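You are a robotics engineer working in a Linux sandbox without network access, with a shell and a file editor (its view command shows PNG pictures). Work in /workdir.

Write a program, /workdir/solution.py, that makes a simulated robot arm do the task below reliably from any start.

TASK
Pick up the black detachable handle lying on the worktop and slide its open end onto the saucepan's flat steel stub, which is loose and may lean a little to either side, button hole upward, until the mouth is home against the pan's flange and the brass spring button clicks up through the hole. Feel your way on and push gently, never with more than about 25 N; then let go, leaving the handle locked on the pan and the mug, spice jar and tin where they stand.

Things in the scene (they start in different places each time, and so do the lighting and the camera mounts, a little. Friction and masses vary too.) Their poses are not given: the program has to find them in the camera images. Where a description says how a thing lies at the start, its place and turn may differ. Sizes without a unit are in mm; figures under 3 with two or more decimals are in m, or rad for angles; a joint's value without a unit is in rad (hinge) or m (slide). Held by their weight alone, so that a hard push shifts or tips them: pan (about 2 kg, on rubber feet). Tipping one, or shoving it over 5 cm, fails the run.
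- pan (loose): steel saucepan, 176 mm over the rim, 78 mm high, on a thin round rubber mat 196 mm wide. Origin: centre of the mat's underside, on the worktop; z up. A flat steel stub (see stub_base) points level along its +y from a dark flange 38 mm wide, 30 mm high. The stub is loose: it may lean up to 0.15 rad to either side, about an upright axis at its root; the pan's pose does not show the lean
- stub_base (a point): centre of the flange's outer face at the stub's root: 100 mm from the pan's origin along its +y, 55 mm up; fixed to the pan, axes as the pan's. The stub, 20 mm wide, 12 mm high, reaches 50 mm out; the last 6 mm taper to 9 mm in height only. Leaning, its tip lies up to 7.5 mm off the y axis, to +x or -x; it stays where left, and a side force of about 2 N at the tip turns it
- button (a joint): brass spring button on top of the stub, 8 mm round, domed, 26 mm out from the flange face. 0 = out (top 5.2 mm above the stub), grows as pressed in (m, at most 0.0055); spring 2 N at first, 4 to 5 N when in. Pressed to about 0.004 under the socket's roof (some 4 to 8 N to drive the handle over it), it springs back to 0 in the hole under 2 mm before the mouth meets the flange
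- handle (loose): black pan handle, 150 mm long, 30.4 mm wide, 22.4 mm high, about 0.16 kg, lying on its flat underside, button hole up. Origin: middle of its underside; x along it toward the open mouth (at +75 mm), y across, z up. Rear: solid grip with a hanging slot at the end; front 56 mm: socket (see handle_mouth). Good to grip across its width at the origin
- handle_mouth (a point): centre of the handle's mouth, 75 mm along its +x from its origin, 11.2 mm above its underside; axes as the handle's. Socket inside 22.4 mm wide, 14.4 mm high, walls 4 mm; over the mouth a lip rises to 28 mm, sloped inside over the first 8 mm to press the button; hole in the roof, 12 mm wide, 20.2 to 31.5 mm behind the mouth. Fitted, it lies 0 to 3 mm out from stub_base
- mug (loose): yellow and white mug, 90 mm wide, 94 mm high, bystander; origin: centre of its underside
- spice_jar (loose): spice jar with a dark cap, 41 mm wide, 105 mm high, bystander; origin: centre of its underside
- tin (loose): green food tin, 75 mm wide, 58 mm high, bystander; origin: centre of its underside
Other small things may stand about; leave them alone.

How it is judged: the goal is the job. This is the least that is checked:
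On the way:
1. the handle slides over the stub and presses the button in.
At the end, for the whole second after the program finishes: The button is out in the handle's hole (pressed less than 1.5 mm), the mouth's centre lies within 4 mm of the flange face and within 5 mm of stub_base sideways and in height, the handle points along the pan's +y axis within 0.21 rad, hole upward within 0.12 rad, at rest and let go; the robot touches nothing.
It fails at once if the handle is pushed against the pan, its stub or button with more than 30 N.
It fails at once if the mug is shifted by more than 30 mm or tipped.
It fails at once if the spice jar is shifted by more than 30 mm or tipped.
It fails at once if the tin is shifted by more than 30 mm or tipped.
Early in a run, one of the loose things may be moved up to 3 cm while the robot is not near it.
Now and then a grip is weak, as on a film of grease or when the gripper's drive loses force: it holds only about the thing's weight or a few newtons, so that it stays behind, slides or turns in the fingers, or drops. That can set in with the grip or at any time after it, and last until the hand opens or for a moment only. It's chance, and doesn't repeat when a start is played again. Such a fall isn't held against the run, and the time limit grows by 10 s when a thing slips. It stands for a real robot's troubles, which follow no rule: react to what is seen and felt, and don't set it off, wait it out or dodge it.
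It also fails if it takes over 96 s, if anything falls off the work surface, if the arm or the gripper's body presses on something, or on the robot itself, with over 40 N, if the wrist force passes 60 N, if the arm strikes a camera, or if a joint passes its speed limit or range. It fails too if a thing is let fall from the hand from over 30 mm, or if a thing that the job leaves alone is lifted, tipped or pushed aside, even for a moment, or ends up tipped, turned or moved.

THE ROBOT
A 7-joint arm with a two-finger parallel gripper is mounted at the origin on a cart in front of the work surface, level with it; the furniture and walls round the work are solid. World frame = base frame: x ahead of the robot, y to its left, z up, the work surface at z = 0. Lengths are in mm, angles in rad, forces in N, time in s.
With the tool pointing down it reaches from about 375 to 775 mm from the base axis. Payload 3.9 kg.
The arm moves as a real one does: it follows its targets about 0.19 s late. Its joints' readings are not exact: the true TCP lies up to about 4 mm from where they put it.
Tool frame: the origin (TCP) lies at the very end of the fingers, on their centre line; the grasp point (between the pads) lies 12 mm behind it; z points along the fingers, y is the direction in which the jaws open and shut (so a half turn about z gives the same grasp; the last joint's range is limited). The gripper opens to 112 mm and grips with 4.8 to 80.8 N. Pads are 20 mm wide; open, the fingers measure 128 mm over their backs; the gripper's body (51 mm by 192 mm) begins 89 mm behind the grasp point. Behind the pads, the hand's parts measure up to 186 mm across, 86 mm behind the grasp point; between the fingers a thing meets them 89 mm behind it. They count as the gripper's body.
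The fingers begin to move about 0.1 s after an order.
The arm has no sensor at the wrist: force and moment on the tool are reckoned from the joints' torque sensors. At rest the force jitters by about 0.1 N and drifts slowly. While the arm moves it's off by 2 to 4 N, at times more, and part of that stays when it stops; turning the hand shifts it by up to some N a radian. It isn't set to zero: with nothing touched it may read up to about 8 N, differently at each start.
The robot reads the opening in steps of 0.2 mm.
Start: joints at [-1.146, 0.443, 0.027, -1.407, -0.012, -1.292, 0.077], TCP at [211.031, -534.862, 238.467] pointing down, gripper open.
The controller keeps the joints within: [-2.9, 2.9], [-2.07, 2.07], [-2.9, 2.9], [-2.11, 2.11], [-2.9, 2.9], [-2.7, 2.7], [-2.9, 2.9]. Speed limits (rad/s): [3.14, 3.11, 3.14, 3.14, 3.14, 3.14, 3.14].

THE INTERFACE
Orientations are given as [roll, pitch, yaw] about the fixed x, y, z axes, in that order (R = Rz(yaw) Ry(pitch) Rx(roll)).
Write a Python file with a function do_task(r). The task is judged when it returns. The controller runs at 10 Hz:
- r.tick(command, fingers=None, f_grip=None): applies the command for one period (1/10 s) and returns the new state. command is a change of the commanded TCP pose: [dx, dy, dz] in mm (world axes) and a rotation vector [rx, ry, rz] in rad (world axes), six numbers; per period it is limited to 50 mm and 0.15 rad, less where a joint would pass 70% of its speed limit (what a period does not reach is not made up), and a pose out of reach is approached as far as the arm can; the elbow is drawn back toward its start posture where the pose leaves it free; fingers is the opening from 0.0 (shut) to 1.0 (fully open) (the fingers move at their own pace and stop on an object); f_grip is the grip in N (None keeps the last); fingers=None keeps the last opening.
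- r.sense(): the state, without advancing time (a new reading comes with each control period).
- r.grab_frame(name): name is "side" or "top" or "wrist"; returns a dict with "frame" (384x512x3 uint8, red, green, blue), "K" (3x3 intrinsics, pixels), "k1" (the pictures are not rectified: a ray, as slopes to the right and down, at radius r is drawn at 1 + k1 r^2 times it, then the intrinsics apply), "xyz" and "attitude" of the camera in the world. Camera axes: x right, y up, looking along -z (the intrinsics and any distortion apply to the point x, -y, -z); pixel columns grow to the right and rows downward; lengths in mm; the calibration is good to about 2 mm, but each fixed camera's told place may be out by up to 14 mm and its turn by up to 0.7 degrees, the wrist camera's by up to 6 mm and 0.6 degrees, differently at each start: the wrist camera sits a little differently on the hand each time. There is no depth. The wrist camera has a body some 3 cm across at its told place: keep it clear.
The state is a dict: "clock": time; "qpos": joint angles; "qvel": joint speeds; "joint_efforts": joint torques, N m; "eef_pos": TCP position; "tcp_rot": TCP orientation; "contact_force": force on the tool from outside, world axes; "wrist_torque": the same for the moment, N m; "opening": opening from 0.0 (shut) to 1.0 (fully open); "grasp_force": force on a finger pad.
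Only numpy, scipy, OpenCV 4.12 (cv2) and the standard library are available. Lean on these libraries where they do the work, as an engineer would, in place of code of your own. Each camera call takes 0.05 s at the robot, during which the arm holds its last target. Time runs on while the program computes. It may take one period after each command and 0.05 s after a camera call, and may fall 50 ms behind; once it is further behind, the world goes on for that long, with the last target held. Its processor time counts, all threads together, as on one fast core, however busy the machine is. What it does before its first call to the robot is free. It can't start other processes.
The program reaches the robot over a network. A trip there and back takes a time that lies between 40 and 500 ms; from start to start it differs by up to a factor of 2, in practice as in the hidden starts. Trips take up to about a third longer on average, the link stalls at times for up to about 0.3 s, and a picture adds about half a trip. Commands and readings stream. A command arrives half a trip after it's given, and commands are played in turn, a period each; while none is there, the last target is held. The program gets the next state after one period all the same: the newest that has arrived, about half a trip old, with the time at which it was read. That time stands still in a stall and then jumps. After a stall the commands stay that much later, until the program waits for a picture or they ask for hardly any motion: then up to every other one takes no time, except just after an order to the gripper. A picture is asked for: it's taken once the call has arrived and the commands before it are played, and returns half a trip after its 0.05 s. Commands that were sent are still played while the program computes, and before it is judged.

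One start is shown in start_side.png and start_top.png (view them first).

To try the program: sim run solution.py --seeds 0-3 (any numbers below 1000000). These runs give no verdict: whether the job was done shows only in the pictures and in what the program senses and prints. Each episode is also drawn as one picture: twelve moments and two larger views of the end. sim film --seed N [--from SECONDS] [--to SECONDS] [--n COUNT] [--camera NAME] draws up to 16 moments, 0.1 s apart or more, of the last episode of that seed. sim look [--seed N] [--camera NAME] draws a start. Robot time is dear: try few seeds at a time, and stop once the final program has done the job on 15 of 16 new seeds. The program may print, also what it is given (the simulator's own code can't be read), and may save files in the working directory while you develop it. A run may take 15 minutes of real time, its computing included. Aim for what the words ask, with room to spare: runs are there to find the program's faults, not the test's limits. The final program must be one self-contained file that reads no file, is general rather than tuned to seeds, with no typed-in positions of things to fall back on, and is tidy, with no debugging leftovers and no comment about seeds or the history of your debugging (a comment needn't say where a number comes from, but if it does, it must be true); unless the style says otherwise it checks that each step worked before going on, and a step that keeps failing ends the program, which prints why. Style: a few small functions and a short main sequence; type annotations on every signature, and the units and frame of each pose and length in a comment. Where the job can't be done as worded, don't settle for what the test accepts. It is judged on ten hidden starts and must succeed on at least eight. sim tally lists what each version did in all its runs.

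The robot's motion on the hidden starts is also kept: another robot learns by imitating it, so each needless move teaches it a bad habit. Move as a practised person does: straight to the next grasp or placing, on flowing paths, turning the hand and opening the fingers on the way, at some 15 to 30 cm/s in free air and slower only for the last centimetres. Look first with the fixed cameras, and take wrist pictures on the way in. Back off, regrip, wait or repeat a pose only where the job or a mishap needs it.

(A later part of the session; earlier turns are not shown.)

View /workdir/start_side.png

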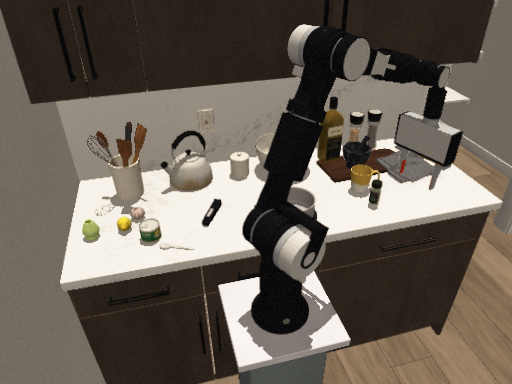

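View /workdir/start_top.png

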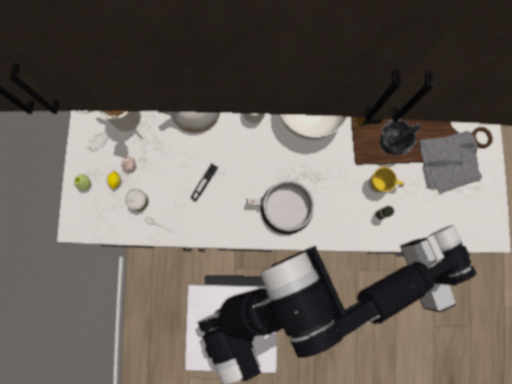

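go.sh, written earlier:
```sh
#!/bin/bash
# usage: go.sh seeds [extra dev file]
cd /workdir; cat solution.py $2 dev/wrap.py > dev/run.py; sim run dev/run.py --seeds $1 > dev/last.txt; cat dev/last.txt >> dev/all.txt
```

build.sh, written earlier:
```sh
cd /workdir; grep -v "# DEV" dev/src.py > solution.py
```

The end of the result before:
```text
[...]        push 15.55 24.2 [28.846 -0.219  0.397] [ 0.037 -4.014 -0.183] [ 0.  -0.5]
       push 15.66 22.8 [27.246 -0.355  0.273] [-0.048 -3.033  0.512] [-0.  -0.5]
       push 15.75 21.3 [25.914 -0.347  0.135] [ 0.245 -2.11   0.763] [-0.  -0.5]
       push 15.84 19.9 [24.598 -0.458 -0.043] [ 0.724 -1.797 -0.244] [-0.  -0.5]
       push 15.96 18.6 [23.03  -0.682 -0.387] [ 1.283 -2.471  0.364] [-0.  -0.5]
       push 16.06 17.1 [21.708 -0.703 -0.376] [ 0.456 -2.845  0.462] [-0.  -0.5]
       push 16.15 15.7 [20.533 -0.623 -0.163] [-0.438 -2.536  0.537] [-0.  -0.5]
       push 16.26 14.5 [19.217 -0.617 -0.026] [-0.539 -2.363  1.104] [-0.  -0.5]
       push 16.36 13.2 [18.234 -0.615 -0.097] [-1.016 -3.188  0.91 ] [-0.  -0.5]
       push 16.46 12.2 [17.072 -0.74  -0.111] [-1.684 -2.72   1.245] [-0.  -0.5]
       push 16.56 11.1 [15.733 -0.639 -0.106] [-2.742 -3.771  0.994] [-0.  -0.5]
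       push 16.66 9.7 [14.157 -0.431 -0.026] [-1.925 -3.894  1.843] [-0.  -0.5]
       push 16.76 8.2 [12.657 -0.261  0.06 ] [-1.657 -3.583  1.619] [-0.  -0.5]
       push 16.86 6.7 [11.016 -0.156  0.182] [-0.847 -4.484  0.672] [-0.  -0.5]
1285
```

```bash
cd /workdir && cat dev/wrap.py; cat dev/show.py; ls data | tail -5; grep -v -E "^ +push" dev/last.txt | head -30
```

```text


_real_do_task = do_task
class _Rec:
    def __init__(s, r): s.r=r; s.log=[]; s.pics=[]
    def sense(s): return s.r.sense()
    def tick(s, c, **k):
        st=s.r.tick(c, **k); s.log.append((np.array(c),k,st)); return st
    def grab_frame(s, n):
        f=s.r.grab_frame(n); s.pics.append((n,f,s.r.sense(),len(s.log))); return f
def do_task(r):
    import pickle, time
    np.set_printoptions(precision=3,suppress=True,linewidth=200)
    rec=_Rec(r)
    try: _real_do_task(rec)
    finally:
        n=f'/workdir/data/r_{int(time.time()*1000)%10**8}.pkl'; print('saved',n)
        pickle.dump((rec.log,rec.pics),open(n,'wb'))
import sys,pickle,cv2,numpy as np
rows=[]
for n in sys.argv[1:]:
    log,p=pickle.load(open(n,'rb'))
    rows+=[(255*(f['frame']/200.).clip(0,1)**.65).astype('u1') for nm,f,s,i in p[int(__import__("os").environ.get("S",1)):]]
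while len(rows)%4: rows.append(rows[0]*0)
cv2.imwrite('m.png',np.vstack([np.hstack(rows[i:i+4]) for i in range(0,len(rows),4)])[...,::-1])
r_20011220.pkl
r_20020844.pkl
r_20032651.pkl
r_20037462.pkl
r_20229754.pkl
seed 103: ran (21.38 s, 0.22 s of it while the program computed)
  peaks (forces smoothed over 0.04 s; joint_speed as a share of its limit): {'wrist_N': 8.28, 'joint_speed': 0.33}
  printed:
      mount [1.99  1.949 0.94 ] 342 [2843, 3019]
      top [463.5   140.      0.      2.618   0.   ] 0.71 [ 431.5 -248.     0.     0.     0. ] 0.73
      button [ 409.276 -151.232   61.   ] 0.95 1.0
      stub [ 416.2   -176.293   55.   ] 1.84 1.732 1.0 100.7
      handle [468.774 115.512   0.078   2.641   0.   ] 0.82 1.0 1.0
      held [-3.318 -0.055 -6.208 -0.005  0.017] 1.0 [71.866 -0.405  3.682]
      resid [-0.601 -0.609  0.404 -0.    -0.002]
      held [-3.339 -0.13  -6.396 -0.004  0.015] 1.0 [71.818 -0.411  3.695]
      button [ 426.137 -125.708   61.   ] 1.08 1.0
      sight [16.896 25.533  0.   ] 0.001372660024479222
       line 13.07 [-0.231 -1.244] [ 0.  -0.5]
      onstub [422.823 -77.268  43.673  -1.412   0.001] 0.98 [-0.82   1.505 -0.2  ]
      button [ 429.447 -125.922   61.   ] 1.2 0.42
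      locked [ 0.072 -1.171  6.175]
      onstub [422.712 -77.891  41.506  -1.41   -0.047] 0.98 [-0.801  1.423  1.211]
      button [ 429.376 -125.433   61.   ] 1.23 0.53
      locked [-0.143 -1.038  6.022]
    The handle is locked on the pan.
    saved /workdir/data/r_20229754.pkl
seed 103 drawn, picture: /workdir/pics/film_36_103.png
1 run
```

```bash
cd /workdir && S=1 python3 dev/show.py data/r_20229754.pkl
```

View /workdir/m.png

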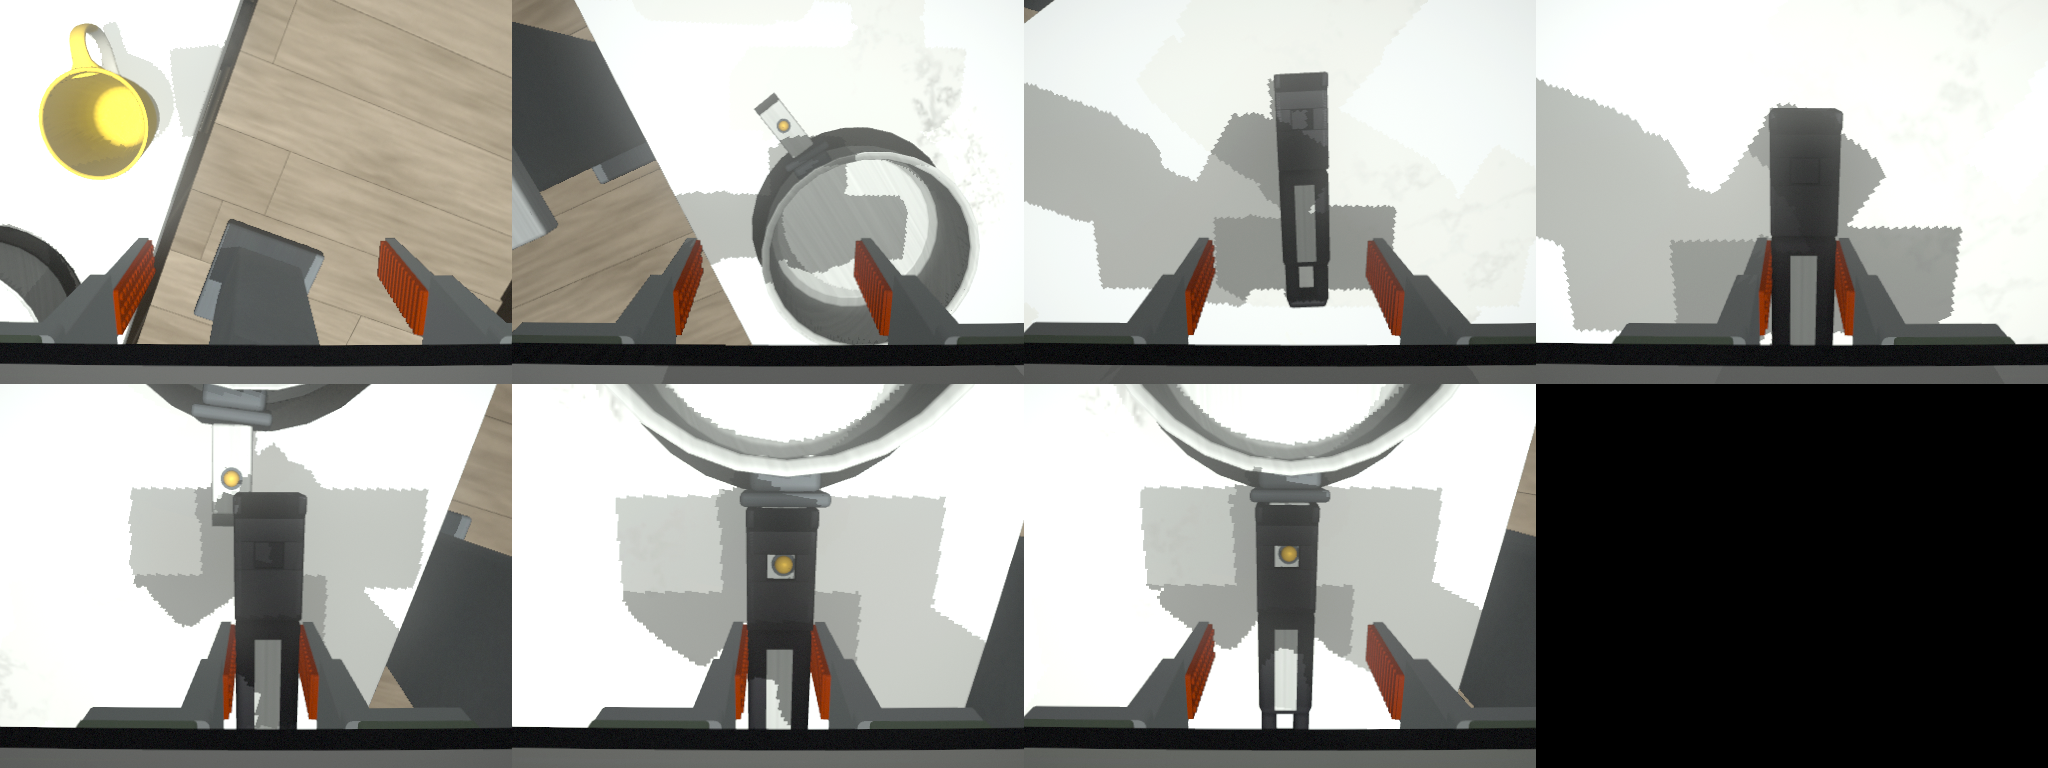

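```bash
cd /workdir && cat > dev/runup.py <<'EOF'


def do_task(r):
    arm=Arm(r)
    arm.glide((np.array([400,-200,200,-1.3,0]),FAST))
    Z=135.
    for (x,y,h,back) in [(410,0,1.84-np.pi,20),(420,60,-1.85,0),(490,0,-1.45,0),(410,-40,1.5-np.pi,0)]:
      for prof in 'AB':
        f=heading(h); s=heading(h+np.pi/2)
        def P(gap,up,side=0): return np.r_[np.array([x,y,Z+up])-(gap-50)*f+side*s,h,0]
        arm.glide((P(110,25,10),FAST)); arm.glide((P(52-back,27,back*.8),FAST)); arm.hold(2); arm.look()
        out=[]
        if prof=='A':
            arm.glide((P(54,25),60.),(P(54,5),85.),(P(54,1.8),11.),(P(54,.5),7.)); g=54
        else:
            arm.glide((P(64,25),60.),(P(66,5),85.),(P(66,1.8),11.),(P(66,.5),7.)); g=66
        while g>36:
            g-=1.5; arm.step(P(g,np.interp(g,[44,54],[0,.5])))
            d=arm.pose[:3]-P(50,0)[:3]; out.append([50-d@f,d@s,d[2]])
        out=np.array(out); G=np.array([64,62,60,58,56,54,52,50,48,46,44.]); G=G[G<out[0,0]+.5]
        o=out[::-1]; o[:,0]=np.maximum.accumulate(o[:,0])
        print(x,y,round(h,2),prof,'gap ',G,'\n   side',np.interp(G,o[:,0],o[:,1]).round(1),'\n   z   ',np.interp(G,o[:,0],o[:,2]).round(1))
EOF
bash dev/go.sh 103 dev/runup.py; cat dev/last.txt
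```

```text
seed 103: ran (44.11 s)
  peaks (forces smoothed over 0.04 s; joint_speed as a share of its limit): {'wrist_N': 1.55, 'joint_speed': 0.47}
  printed:
      mount [2.04  2.017 0.758] 342 [2845, 3014]
    410 0 -1.3 A gap  [54. 52. 50. 48. 46. 44.] 
       side [-0.  -1.8 -2.1 -0.8 -0.1  0.5] 
       z    [ 2.3  0.1 -0.2  0.3  0.5  0.5]
    410 0 -1.3 B gap  [64. 62. 60. 58. 56. 54. 52. 50. 48. 46. 44.] 
       side [-1.2 -1.7 -1.1 -0.4  0.   0.3  0.5  0.6  0.5  0.2  0.1] 
       z    [ 0.2 -0.1  0.3  0.6  0.8  1.   1.   0.9  0.8  0.7  0.7]
    420 60 -1.85 A gap  [54. 52. 50. 48. 46. 44.] 
       side [ 0.2 -0.  -0.4 -0.7 -0.7 -0.5] 
       z    [ 1.7  0.6 -0.2 -0.9 -1.3 -1.1]
    420 60 -1.85 B gap  [64. 62. 60. 58. 56. 54. 52. 50. 48. 46. 44.] 
       side [-1.1 -1.2 -1.1 -0.8 -0.4 -0.1  0.1  0.1  0.2  0.2  0.2] 
       z    [ 0.  -0.5 -1.  -0.9 -0.2  0.5  0.8  0.9  0.8  0.7  0.6]
    490 0 -1.45 A gap  [52. 50. 48. 46. 44.] 
       side [-0.3 -0.7 -1.  -1.3 -1.4] 
       z    [ 0.5  0.3  0.  -0.2 -0.3]
    490 0 -1.45 B gap  [64. 62. 60. 58. 56. 54. 52. 50. 48. 46. 44.] 
       side [-0.2 -0.5 -0.8 -1.  -0.9 -0.4 -0.   0.2  0.3  0.4  0.4] 
       z    [0.6 0.4 0.2 0.  0.2 0.5 0.7 0.8 0.8 0.7 0.7]
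    410 -40 -1.64 A gap  [54. 52. 50. 48. 46. 44.] 
       side [ 0.1  0.2  0.1 -0.  -0.2 -0.5] 
       z    [1.8 1.  0.7 0.4 0.3 0.2]
    410 -40 -1.64 B gap  [64. 62. 60. 58. 56. 54. 52. 50. 48. 46. 44.] 
       side [ 0.1  0.  -0.1 -0.2 -0.4 -0.6 -0.8 -1.  -1.  -1.1 -0.6] 
       z    [1.  0.8 0.8 0.8 0.8 0.7 0.6 0.4 0.3 0.1 0.3]
    saved /workdir/data/r_20350986.pkl
seed 103 drawn, picture: /workdir/pics/film_37_103.png
1 run
```

```bash
cd /workdir && cat > dev/runup.py <<'EOF'


def do_task(r):
    arm=Arm(r)
    arm.glide((np.array([400,-200,200,-1.3,0]),FAST))
    Z=135.
    for (x,y,h,back) in [(410,0,1.84-np.pi,20),(420,60,-1.85,0),(490,0,-1.45,0),(410,-40,1.5-np.pi,0),(470,40,-1.57,0)]:
      for prof,G0,kp in (('C',66,.7),('D',62,.7)):
        f=heading(h); s=heading(h+np.pi/2)
        def P(gap,up,side=0): return np.r_[np.array([x,y,Z+up])-(gap-50)*f+side*s,h,0]
        arm.glide((P(110,25,10),FAST)); arm.glide((P(52-back,27,back*.8),FAST)); arm.hold(2); arm.look()
        out=[]
        if prof=='C':
            arm.glide((P(64,25),60.),(P(66,5),85.),(P(66,1.8),11.),(P(66,.5),7.)); g=66
        else:
            arm.glide((P(64,25),60.),(P(68,5),85.),(P(66,1.8),11.),(P(64,.5),7.)); g=64
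        c=0
        while g>36:
            d=arm.pose[:3]-P(50,0)[:3]
            c+=.6*(-kp*(d@s)-c)
            g-=1.5; arm.step(P(g,np.interp(g,[44,54],[0,.5]),c))
            d=arm.pose[:3]-P(50,0)[:3]; out.append([50-d@f,d@s,d[2]])
        out=np.array(out); G=np.array([64,62,60,58,56,54,52,50,48,46,44.]); G=G[G<out[0,0]+.5]
        o=out[::-1]; o[:,0]=np.maximum.accumulate(o[:,0])
        print(x,y,round(h,2),prof,'gap ',G,'\n   side',np.interp(G,o[:,0],o[:,1]).round(1),'\n   z   ',np.interp(G,o[:,0],o[:,2]).round(1))
EOF
bash dev/go.sh 103 dev/runup.py; cat dev/last.txt
```

```text
seed 103: ran (60.18 s)
  peaks (forces smoothed over 0.04 s; joint_speed as a share of its limit): {'wrist_N': 1.55, 'joint_speed': 0.47}
  printed:
      mount [2.04  2.017 0.758] 342 [2845, 3014]
    410 0 -1.3 C gap  [64. 62. 60. 58. 56. 54. 52. 50. 48. 46. 44.] 
       side [-1.8 -2.1 -0.6  0.8  1.9  2.1  1.2  0.3 -0.5 -1.  -1.1] 
       z    [ 0.2 -0.   0.6  0.9  1.   1.   1.   0.9  0.8  0.8  0.7]
    410 0 -1.3 D gap  [64. 62. 60. 58. 56. 54. 52. 50. 48. 46. 44.] 
       side [-0.2 -1.1 -1.8 -1.5 -0.3  0.7  1.4  1.2  0.5 -0.4 -0.6] 
       z    [0.9 0.4 0.1 0.1 0.6 0.8 0.9 0.8 0.8 0.7 0.7]
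    420 60 -1.85 C gap  [64. 62. 60. 58. 56. 54. 52. 50. 48. 46. 44.] 
       side [-0.8 -0.7 -0.7 -0.4  0.1  0.4  0.6  0.6  0.4  0.1 -0.1] 
       z    [ 0.2 -0.3 -0.7 -0.3  0.4  0.8  0.9  0.9  0.8  0.7  0.7]
    420 60 -1.85 D gap  [64. 62. 60. 58. 56. 54. 52. 50. 48. 46. 44.] 
       side [ 0.   0.1 -0.5 -0.8 -0.6 -0.2  0.2  0.4  0.4  0.2  0. ] 
       z    [ 1.1  0.6 -0.3 -0.9 -1.  -0.4  0.4  0.7  0.8  0.7  0.7]
    490 0 -1.45 C gap  [64. 62. 60. 58. 56. 54. 52. 50. 48. 46. 44.] 
       side [-0.2 -0.5 -0.8 -1.  -0.9 -0.2  0.5  0.9  0.8  0.5  0.2] 
       z    [ 0.6  0.4  0.2 -0.   0.1  0.4  0.7  0.7  0.7  0.8  0.8]
    490 0 -1.45 D gap  [64. 62. 60. 58. 56. 54. 52. 50. 48. 46. 44.] 
       side [ 0.1 -0.1 -0.4 -0.7 -1.2 -1.5 -0.5  0.4  1.   1.   0.7] 
       z    [ 1.1  0.9  0.6  0.4  0.2 -0.1  0.3  0.6  0.7  0.6  0.6]
    410 -40 -1.64 C gap  [64. 62. 60. 58. 56. 54. 52. 50. 48. 46. 44.] 
       side [ 0.1  0.  -0.1 -0.2 -0.4 -0.6 -0.8 -1.  -1.3 -0.9  0.2] 
       z    [1.  0.9 0.8 0.8 0.8 0.7 0.6 0.4 0.1 0.1 0.4]
    410 -40 -1.64 D gap  [64. 62. 60. 58. 56. 54. 52. 50. 48. 46. 44.] 
       side [ 0.2  0.2  0.  -0.1 -0.3 -0.5 -0.7 -0.9 -1.2 -0.9 -0.4] 
       z    [1.1 1.  0.9 1.  0.9 0.8 0.7 0.4 0.2 0.1 0.1]
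    470 40 -1.57 C gap  [64. 62. 60. 58. 56. 54. 52. 50. 48. 46. 44.] 
       side [-0.2 -0.1  0.   0.1  0.1  0.1  0.  -0.1 -0.1 -0.1 -0. ] 
       z    [0.9 0.8 0.8 0.9 0.9 0.8 0.6 0.5 0.4 0.3 0.3]
    470 40 -1.57 D gap  [64. 62. 60. 58. 56. 54. 52. 50. 48. 46. 44.] 
       side [ 0.1  0.1  0.1  0.  -0.  -0.1 -0.1 -0.1 -0.   0.  -0. ] 
       z    [1.  0.9 0.9 0.8 0.7 0.6 0.6 0.5 0.4 0.3 0.2]
    saved /workdir/data/r_20430321.pkl
seed 103 drawn, picture: /workdir/pics/film_38_103.png
1 run
```

```bash
cd /workdir && cp dev/src.py dev/src_v15.py && python3 - <<'EOF'
s=open('dev/src.py').read()
def rep(a,b):
    global s
    assert s.count(a)==1,a
    s=s.replace(a,b)
rep('LOOK_GAP, ENTRY_GAP = 52.0, 54.0  #','LOOK_GAP, ENTRY_GAP, RUN_UP_GAP = 52.0, 54.0, 65.0  #')
rep('''def line_up(arm''','''def start_gap(stub: Stub) -> float:
    """The gap (mm) from which to push.

    The shoulder and elbow stick at first, which throws the mouth aside unless the push runs round the base;
    any other push gets a run-up in which they come free.
    """
    outward = bearing(on_line(stub, STUB_LENGTH, stub.yaw))
    return ENTRY_GAP if abs(np.cos(stub.yaw - outward)) < 0.12 else RUN_UP_GAP


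def line_up(arm''')
rep('on_line(stub, ENTRY_GAP, stub.yaw, trim[0], trim[1] - ENTRY_DIP + above)','on_line(stub, gap, stub.yaw, trim[0], trim[1] - ENTRY_DIP + above)')
rep('''    trim = aim - [0.0, DRIFT_UP]
''','''    gap, trim = start_gap(stub), aim - [0.0, DRIFT_UP]
''')
rep('if (np.abs(error) < [0.45, 1.5]).all():','if gap == RUN_UP_GAP or (np.abs(error) < [0.45, 1.5]).all():')
rep('on_line(stub, ENTRY_GAP, stub.yaw, *trim), held), 2 * CREEP)','on_line(stub, start_gap(stub), stub.yaw, *trim), held), 2 * CREEP)')
open('dev/src.py','w').write(s)
EOF
bash dev/go.sh 103,108-110; python3 dev/sum.py | grep -v -E "button|held|resid|mount|top"
```

```text
seed 103: ran (22.37 s, 0.34 s of it while the program computed)
  peaks (forces smoothed over 0.04 s; joint_speed as a share of its limit): {'wrist_N': 9.3, 'joint_speed': 0.33}
      stub [ 416.144 -176.258   55.   ] 1.84 1.733 1.0 100.8
      handle [468.782 115.523   0.106   2.641   0.   ] 0.82 0.99 1.0
      sight [16.929 25.487  0.   ] 0.0014999839463019082
       LINE ticks 1
       PUSH t=13.1-19.1 gap 64.7->-0.1 entry side/rise -0.78 -1.17 Fmin [-4.3 -4.2 -1.7] Fmax [3.  0.4 4.2] trim [-0.  -0.5]
      onstub [422.292 -77.073  45.319  -1.409   0.021] 0.96 [-0.746  1.238 -0.059]
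      locked [-0.55  -1.114  5.502]
      onstub [422.183 -77.216  41.215  -1.422  -0.049] 0.99 [-0.006  0.13   1.072]
      locked [ 0.556 -0.463  6.181]
    The handle is locked on the pan.
    saved /workdir/data/r_20682601.pkl
seed 108: ran (22.07 s, 0.23 s of it while the program computed)
  peaks (forces smoothed over 0.04 s; joint_speed as a share of its limit): {'wrist_N': 8.36, 'joint_speed': 0.23}
      stub [477.653 -26.716  55.   ] 1.475 1.553 0.97 100.5
      handle [448.918 256.924  -1.68    4.998   0.   ] 0.84 0.99 1.0
      sight [-0.107  0.517  0.   ] -0.0050682673935720235
       LINE ticks 1
       PUSH t=11.3-18.7 gap 65.4->0.3 entry side/rise 0.14 -0.11 Fmin [-1.7 -1.5 -2.2] Fmax [3.9 3.2 4.8] trim [ 0.  -0.4]
      onstub [478.663  48.876  42.183  -1.586   0.013] 1.0 [-0.061 -0.029 -2.63 ]
      locked [-0.204  0.48   8.278]
      onstub [478.696  48.002  39.856  -1.588  -0.054] 1.0 [-0.077 -0.133  0.09 ]
      locked [0.188 0.577 7.315]
    The handle is locked on the pan.
    saved /workdir/data/r_20683323.pkl
seed 109: ran (21.37 s, 0.29 s of it while the program computed)
  peaks (forces smoothed over 0.04 s; joint_speed as a share of its limit): {'wrist_N': 8.84, 'joint_speed': 0.36}
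      stub [ 464.688 -188.295   55.   ] 1.57 1.549 0.97 100.6
      handle [525.721  95.701  -0.286   2.682   0.   ] 0.83 0.99 1.0
      sight [28.34  10.951  0.   ] -0.004451894215376173
       LINE ticks 4
       PUSH t=13.8-18.3 gap 53.5->-0.4 entry side/rise 0.33 0.15 Fmin [-5.5 -0.9 -2.8] Fmax [1.3 2.4 3.2] trim [ 0.3 -0.2]
      onstub [ 494.663 -103.044   44.42    -1.592    0.006] 1.0 [-0.743  0.085  0.202]
      locked [-0.236 -0.422  5.652]
      onstub [ 494.787 -103.775   41.719   -1.592   -0.064] 1.0 [-0.545  0.22   2.67 ]
      locked [ 0.181 -0.722  4.984]
    The handle is locked on the pan.
    saved /workdir/data/r_20683032.pkl
seed 110: ran (21.24 s, 0.4 s of it while the program computed)
  peaks (forces smoothed over 0.04 s; joint_speed as a share of its limit): {'wrist_N': 10.56, 'joint_speed': 0.29}
      stub [478.312 -21.841  55.   ] 1.538 1.61 0.9 100.9
      handle [508.034  93.847   1.154   4.603   0.   ] 0.88 1.0 1.0
      sight [-13.031 -21.052   0.   ] -0.007707651327550913
       LINE ticks 1
       PUSH t=10.6-17.8 gap 64.7->0.6 entry side/rise 0.12 -0.08 Fmin [-6.2 -0.7 -1.8] Fmax [1.  4.4 5. ] trim [ 0.  -0.4]
      onstub [462.075  32.53   45.876  -1.53    0.015] 1.0 [ 0.33  -0.099  0.939]
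      locked [-0.929  0.357  4.654]
      onstub [462.347  31.471  42.996  -1.532  -0.06 ] 1.0 [ 0.232 -0.074  3.688]
      locked [-0.749  0.369  3.929]
    The handle is locked on the pan.
    saved /workdir/data/r_20682639.pkl
4 run
```

```bash
cd /workdir && sh dev/build.sh; grep -c DEV solution.py; awk 'length>120' solution.py; sim run solution.py --seeds 111-118
```

```text
0
seed 111: ran (22.09 s, 0.22 s of it while the program computed)
  peaks (forces smoothed over 0.04 s; joint_speed as a share of its limit): {'wrist_N': 9.11, 'joint_speed': 0.3}
  printed:
    The handle is locked on the pan.
seed 112: ran (21.14 s, 0.28 s of it while the program computed)
  peaks (forces smoothed over 0.04 s; joint_speed as a share of its limit): {'wrist_N': 9.02, 'joint_speed': 0.26}
  printed:
    The handle is locked on the pan.
seed 113: ran (22.84 s, 0.25 s of it while the program computed)
  peaks (forces smoothed over 0.04 s; joint_speed as a share of its limit): {'wrist_N': 12.07, 'joint_speed': 0.28}
  printed:
    The handle is locked on the pan.
seed 114: ran (21.25 s, 0.23 s of it while the program computed)
  peaks (forces smoothed over 0.04 s; joint_speed as a share of its limit): {'wrist_N': 7.18, 'joint_speed': 0.35}
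  printed:
    The handle is locked on the pan.
seed 115: ran (17.22 s, 0.28 s of it while the program computed)
  peaks (forces smoothed over 0.04 s; joint_speed as a share of its limit): {'wrist_N': 9.04, 'joint_speed': 0.29}
  printed:
    The handle is locked on the pan.
seed 116: ran (18.9 s, 0.2 s of it while the program computed)
  peaks (forces smoothed over 0.04 s; joint_speed as a share of its limit): {'wrist_N': 9.36, 'joint_speed': 0.32}
  printed:
    The handle is locked on the pan.
seed 117: ran (22.02 s, 0.24 s of it while the program computed)
  peaks (forces smoothed over 0.04 s; joint_speed as a share of its limit): {'wrist_N': 7.96, 'joint_speed': 0.34}
  printed:
    The pan is not where it was: looking again.
    The handle is locked on the pan.
seed 118: ran (21.17 s, 0.23 s of it while the program computed)
  peaks (forces smoothed over 0.04 s; joint_speed as a share of its limit): {'wrist_N': 8.59, 'joint_speed': 0.38}
  printed:
    The handle is locked on the pan.
seed 111 drawn, picture: /workdir/pics/film_50_111.png
seed 112 drawn, picture: /workdir/pics/film_50_112.png
seed 113 drawn, picture: /workdir/pics/film_50_113.png
seed 114 drawn, picture: /workdir/pics/film_50_114.png
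seed 115 drawn, picture: /workdir/pics/film_50_115.png
seed 116 drawn, picture: /workdir/pics/film_50_116.png
seed 117 drawn, picture: /workdir/pics/film_50_117.png
seed 118 drawn, picture: /workdir/pics/film_50_118.png
8 run
```

```bash
cd /workdir && python3 dev/ends.py pics/film_50_*.png; cp m2.png m3.png; sim run solution.py --seeds 119-126 | grep -v drawn; ls pics | tail -8
```

View /workdir/m3.png

```text
seed 119: ran (18.3 s, 0.29 s of it while the program computed)
  peaks (forces smoothed over 0.04 s; joint_speed as a share of its limit): {'wrist_N': 8.72, 'joint_speed': 0.35}
  printed:
    The handle is locked on the pan.
seed 120: ran (22.13 s, 0.23 s of it while the program computed)
  peaks (forces smoothed over 0.04 s; joint_speed as a share of its limit): {'wrist_N': 7.99, 'joint_speed': 0.26}
  printed:
    The handle is locked on the pan.
seed 121: ran (21.99 s, 0.28 s of it while the program computed)
  peaks (forces smoothed over 0.04 s; joint_speed as a share of its limit): {'wrist_N': 10.67, 'joint_speed': 0.33}
  printed:
    The handle is locked on the pan.
seed 122: ran (25.38 s, 0.18 s of it while the program computed)
  peaks (forces smoothed over 0.04 s; joint_speed as a share of its limit): {'wrist_N': 12.09, 'joint_speed': 0.29}
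  printed:
    The grip is weak: taking a new one.
    The grip is weak: taking a new one.
    The grip is weak: taking a new one.
    The handle is locked on the pan.
seed 123: ran (33.2 s, 0.18 s of it while the program computed)
  peaks (forces smoothed over 0.04 s; joint_speed as a share of its limit): {'wrist_N': 22.79, 'joint_speed': 0.31}
  printed:
    Taking the handle again: the grip has gone weak.
    The grip is weak: taking a new one.
    The handle is locked on the pan.
seed 124: ran (21.02 s, 0.21 s of it while the program computed)
  peaks (forces smoothed over 0.04 s; joint_speed as a share of its limit): {'wrist_N': 9.44, 'joint_speed': 0.19}
  printed:
    The grip is weak: taking a new one.
    The handle is locked on the pan.
seed 125: ran (19.63 s, 0.27 s of it while the program computed)
  peaks (forces smoothed over 0.04 s; joint_speed as a share of its limit): {'wrist_N': 9.53, 'joint_speed': 0.21}
  printed:
    The handle is locked on the pan.
seed 126: ran (19.59 s, 0.11 s of it while the program computed)
  peaks (forces smoothed over 0.04 s; joint_speed as a share of its limit): {'wrist_N': 8.25, 'joint_speed': 0.34}
  printed:
    The handle is locked on the pan.
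8 run
look_5.png
look_6.png
look_7.png
look_8.png
look_9.png
part_0_5.png
part_1_5.png
part_2_10.png
```

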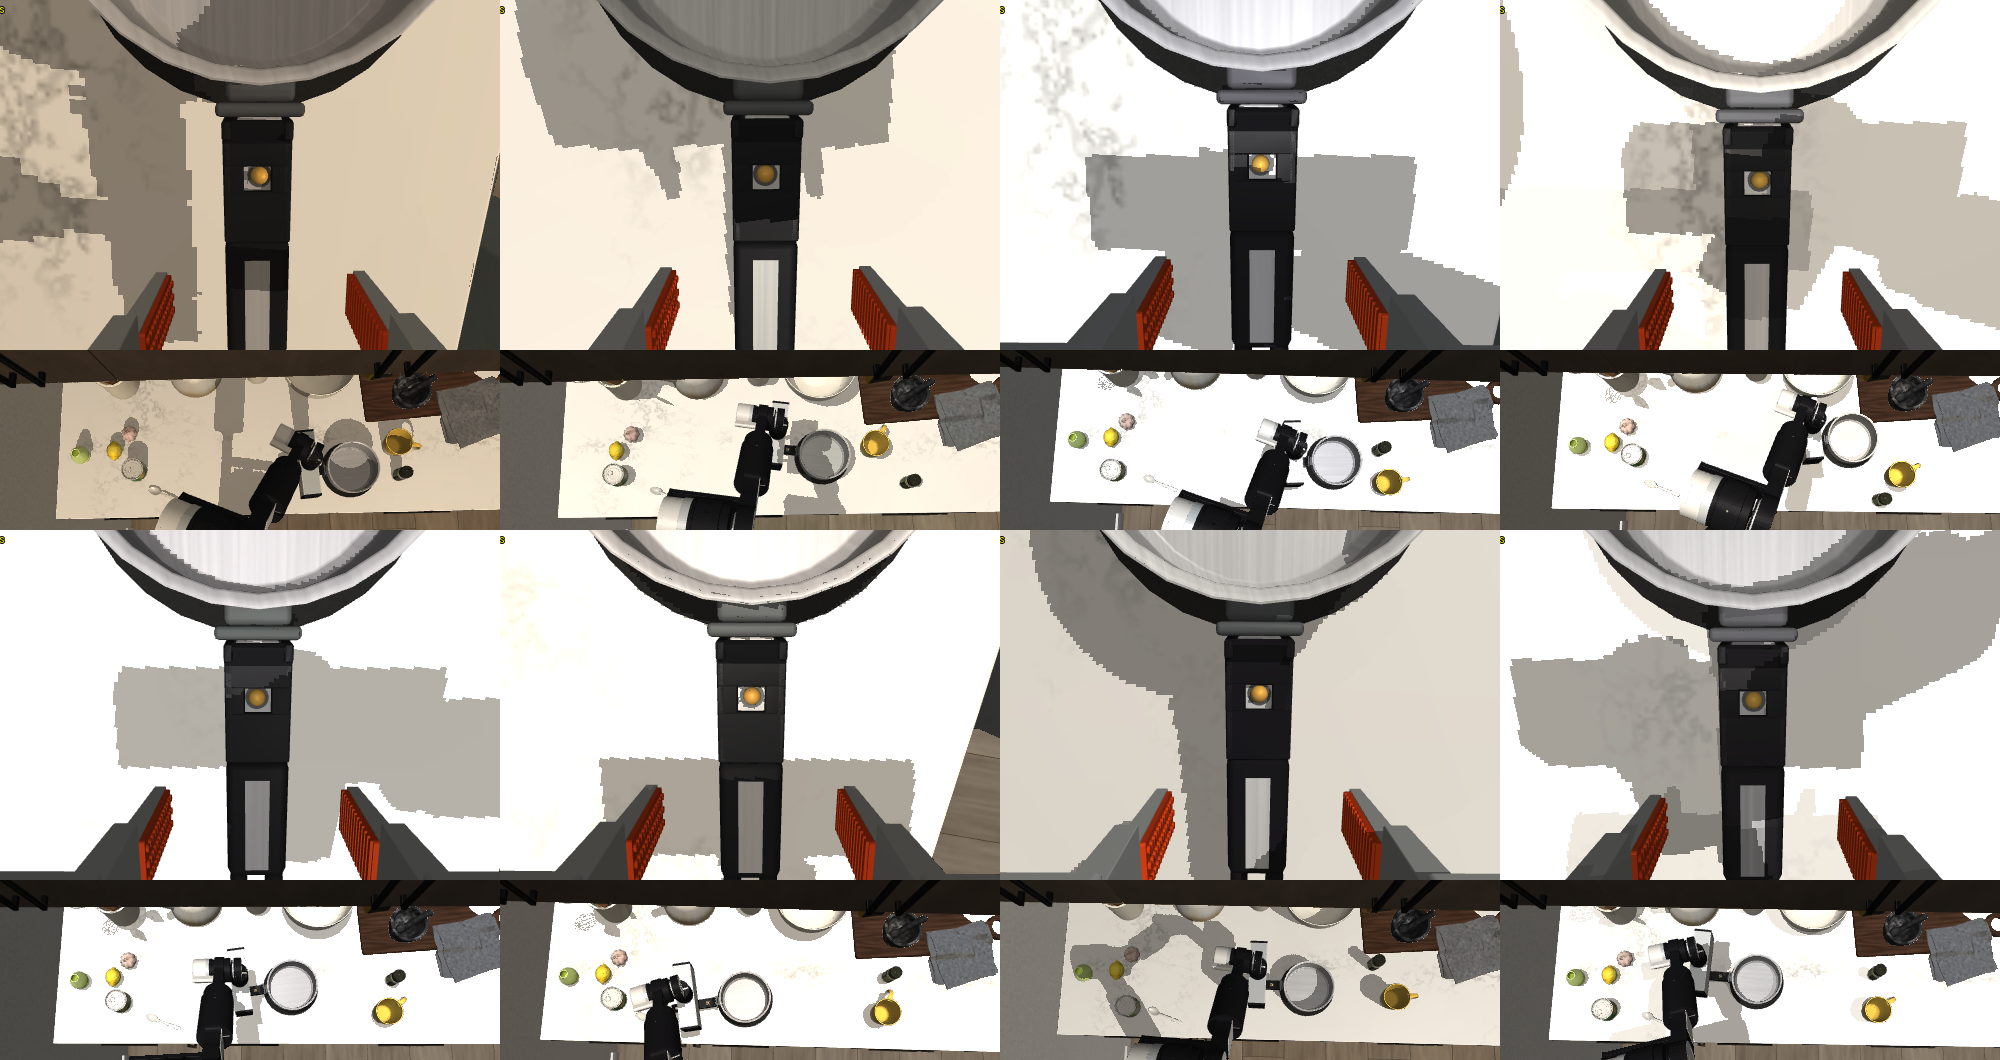

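```bash
cd /workdir && python3 dev/ends.py $(ls -t pics/film_*_119.png pics/film_*_12[0-6].png | sort); cp $(ls -t pics/film_*_123.png | head -1) m4.png; sim tally | tail -4
```

View /workdir/m2.png

View /workdir/m4.png

```text
version 17, dev/run.py: 1 runs, on seeds 103; peak wrist force 2 N, highest fall 0 mm, largest shift of a thing to be left alone 0 mm
version 18, dev/run.py: 1 runs, on seeds 103; peak wrist force 2 N, highest fall 0 mm, largest shift of a thing to be left alone 0 mm
version 19, dev/run.py: 4 runs, on seeds 103,108-110; peak wrist force 11 N, highest fall 1 mm, largest shift of a thing to be left alone 0 mm
version 20, solution.py as it stands: 16 runs, on seeds 111-126; peak wrist force 23 N, highest fall 1 mm, largest shift of a thing to be left alone 0 mm
```

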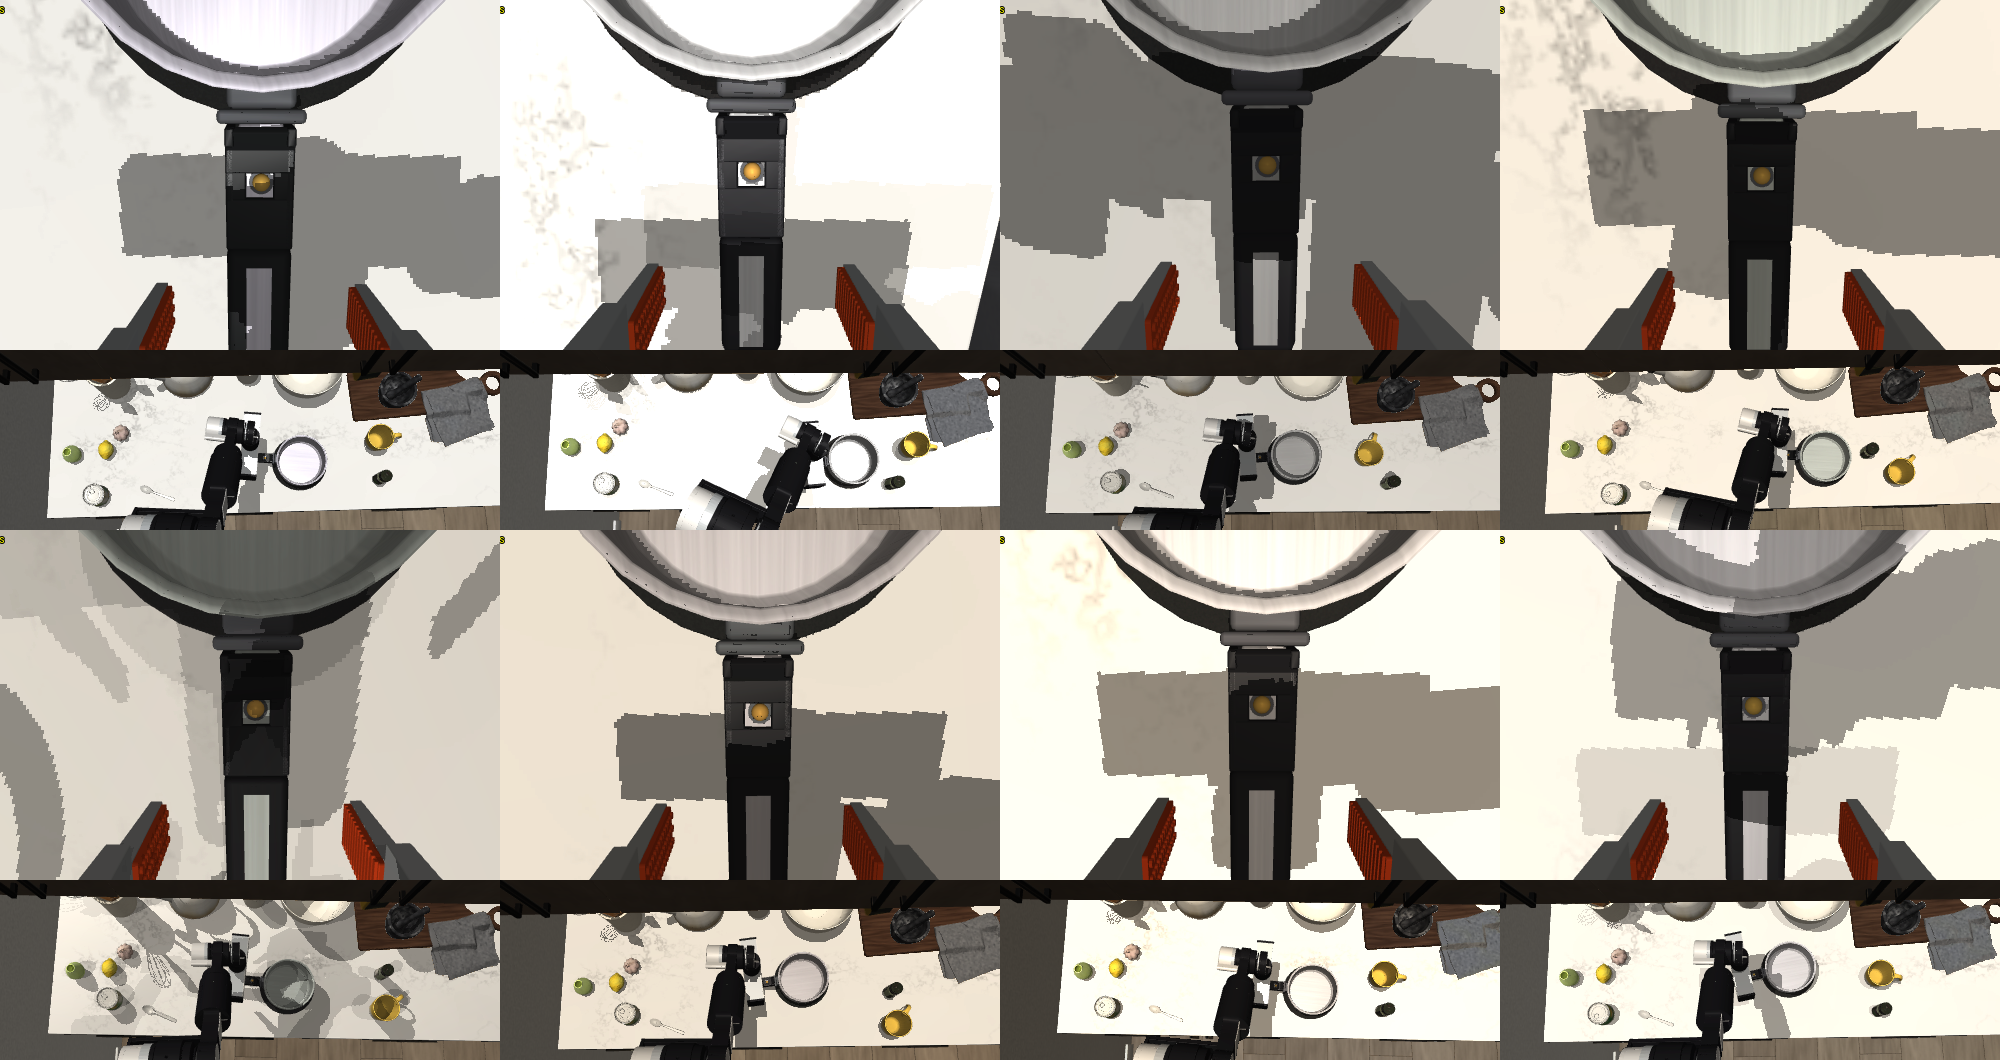

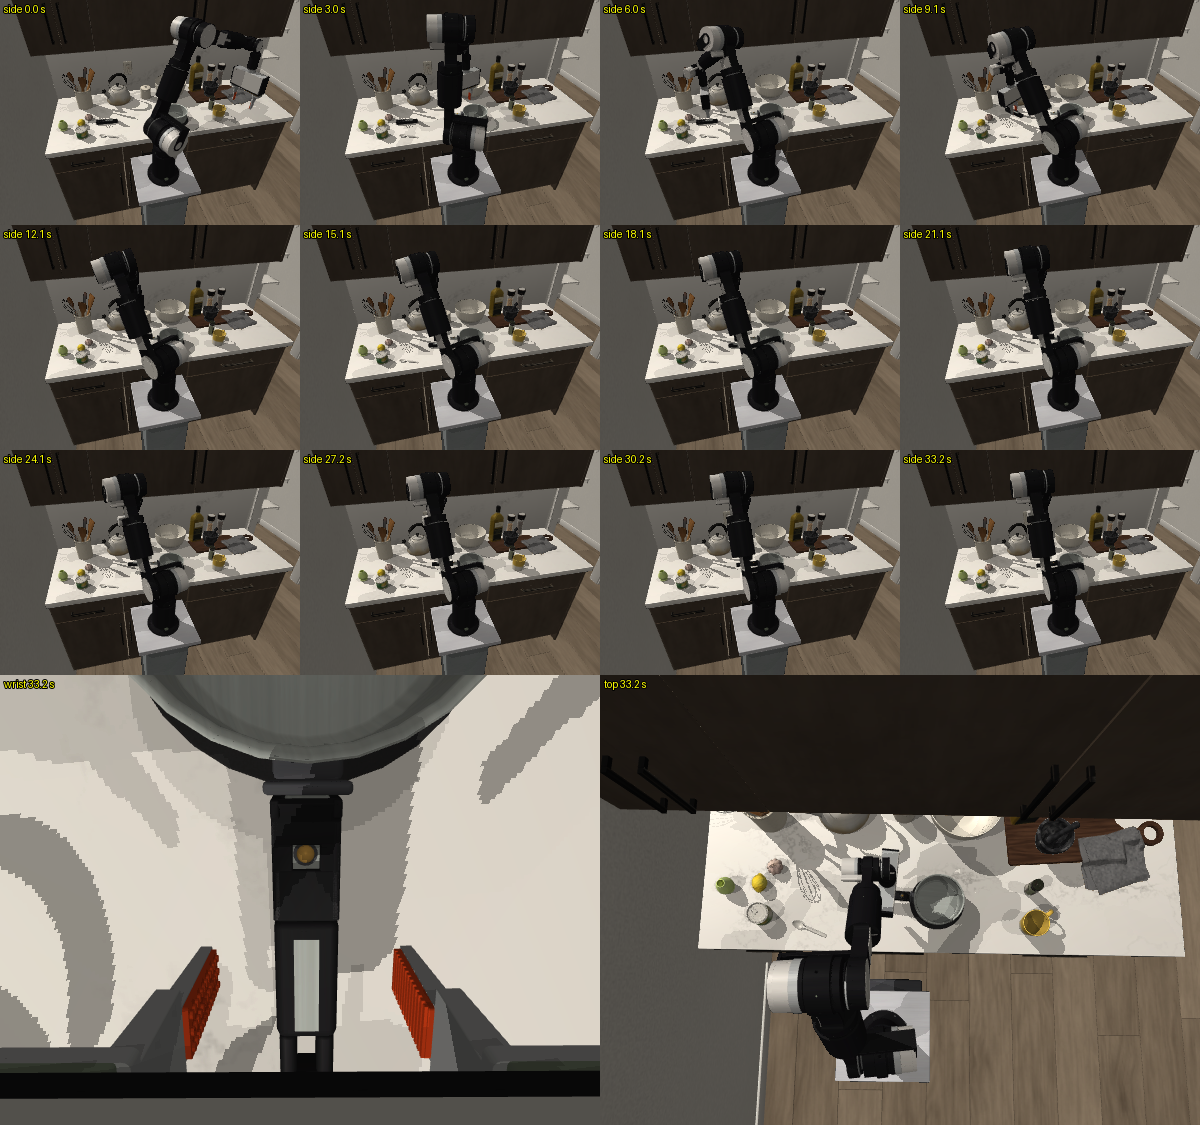

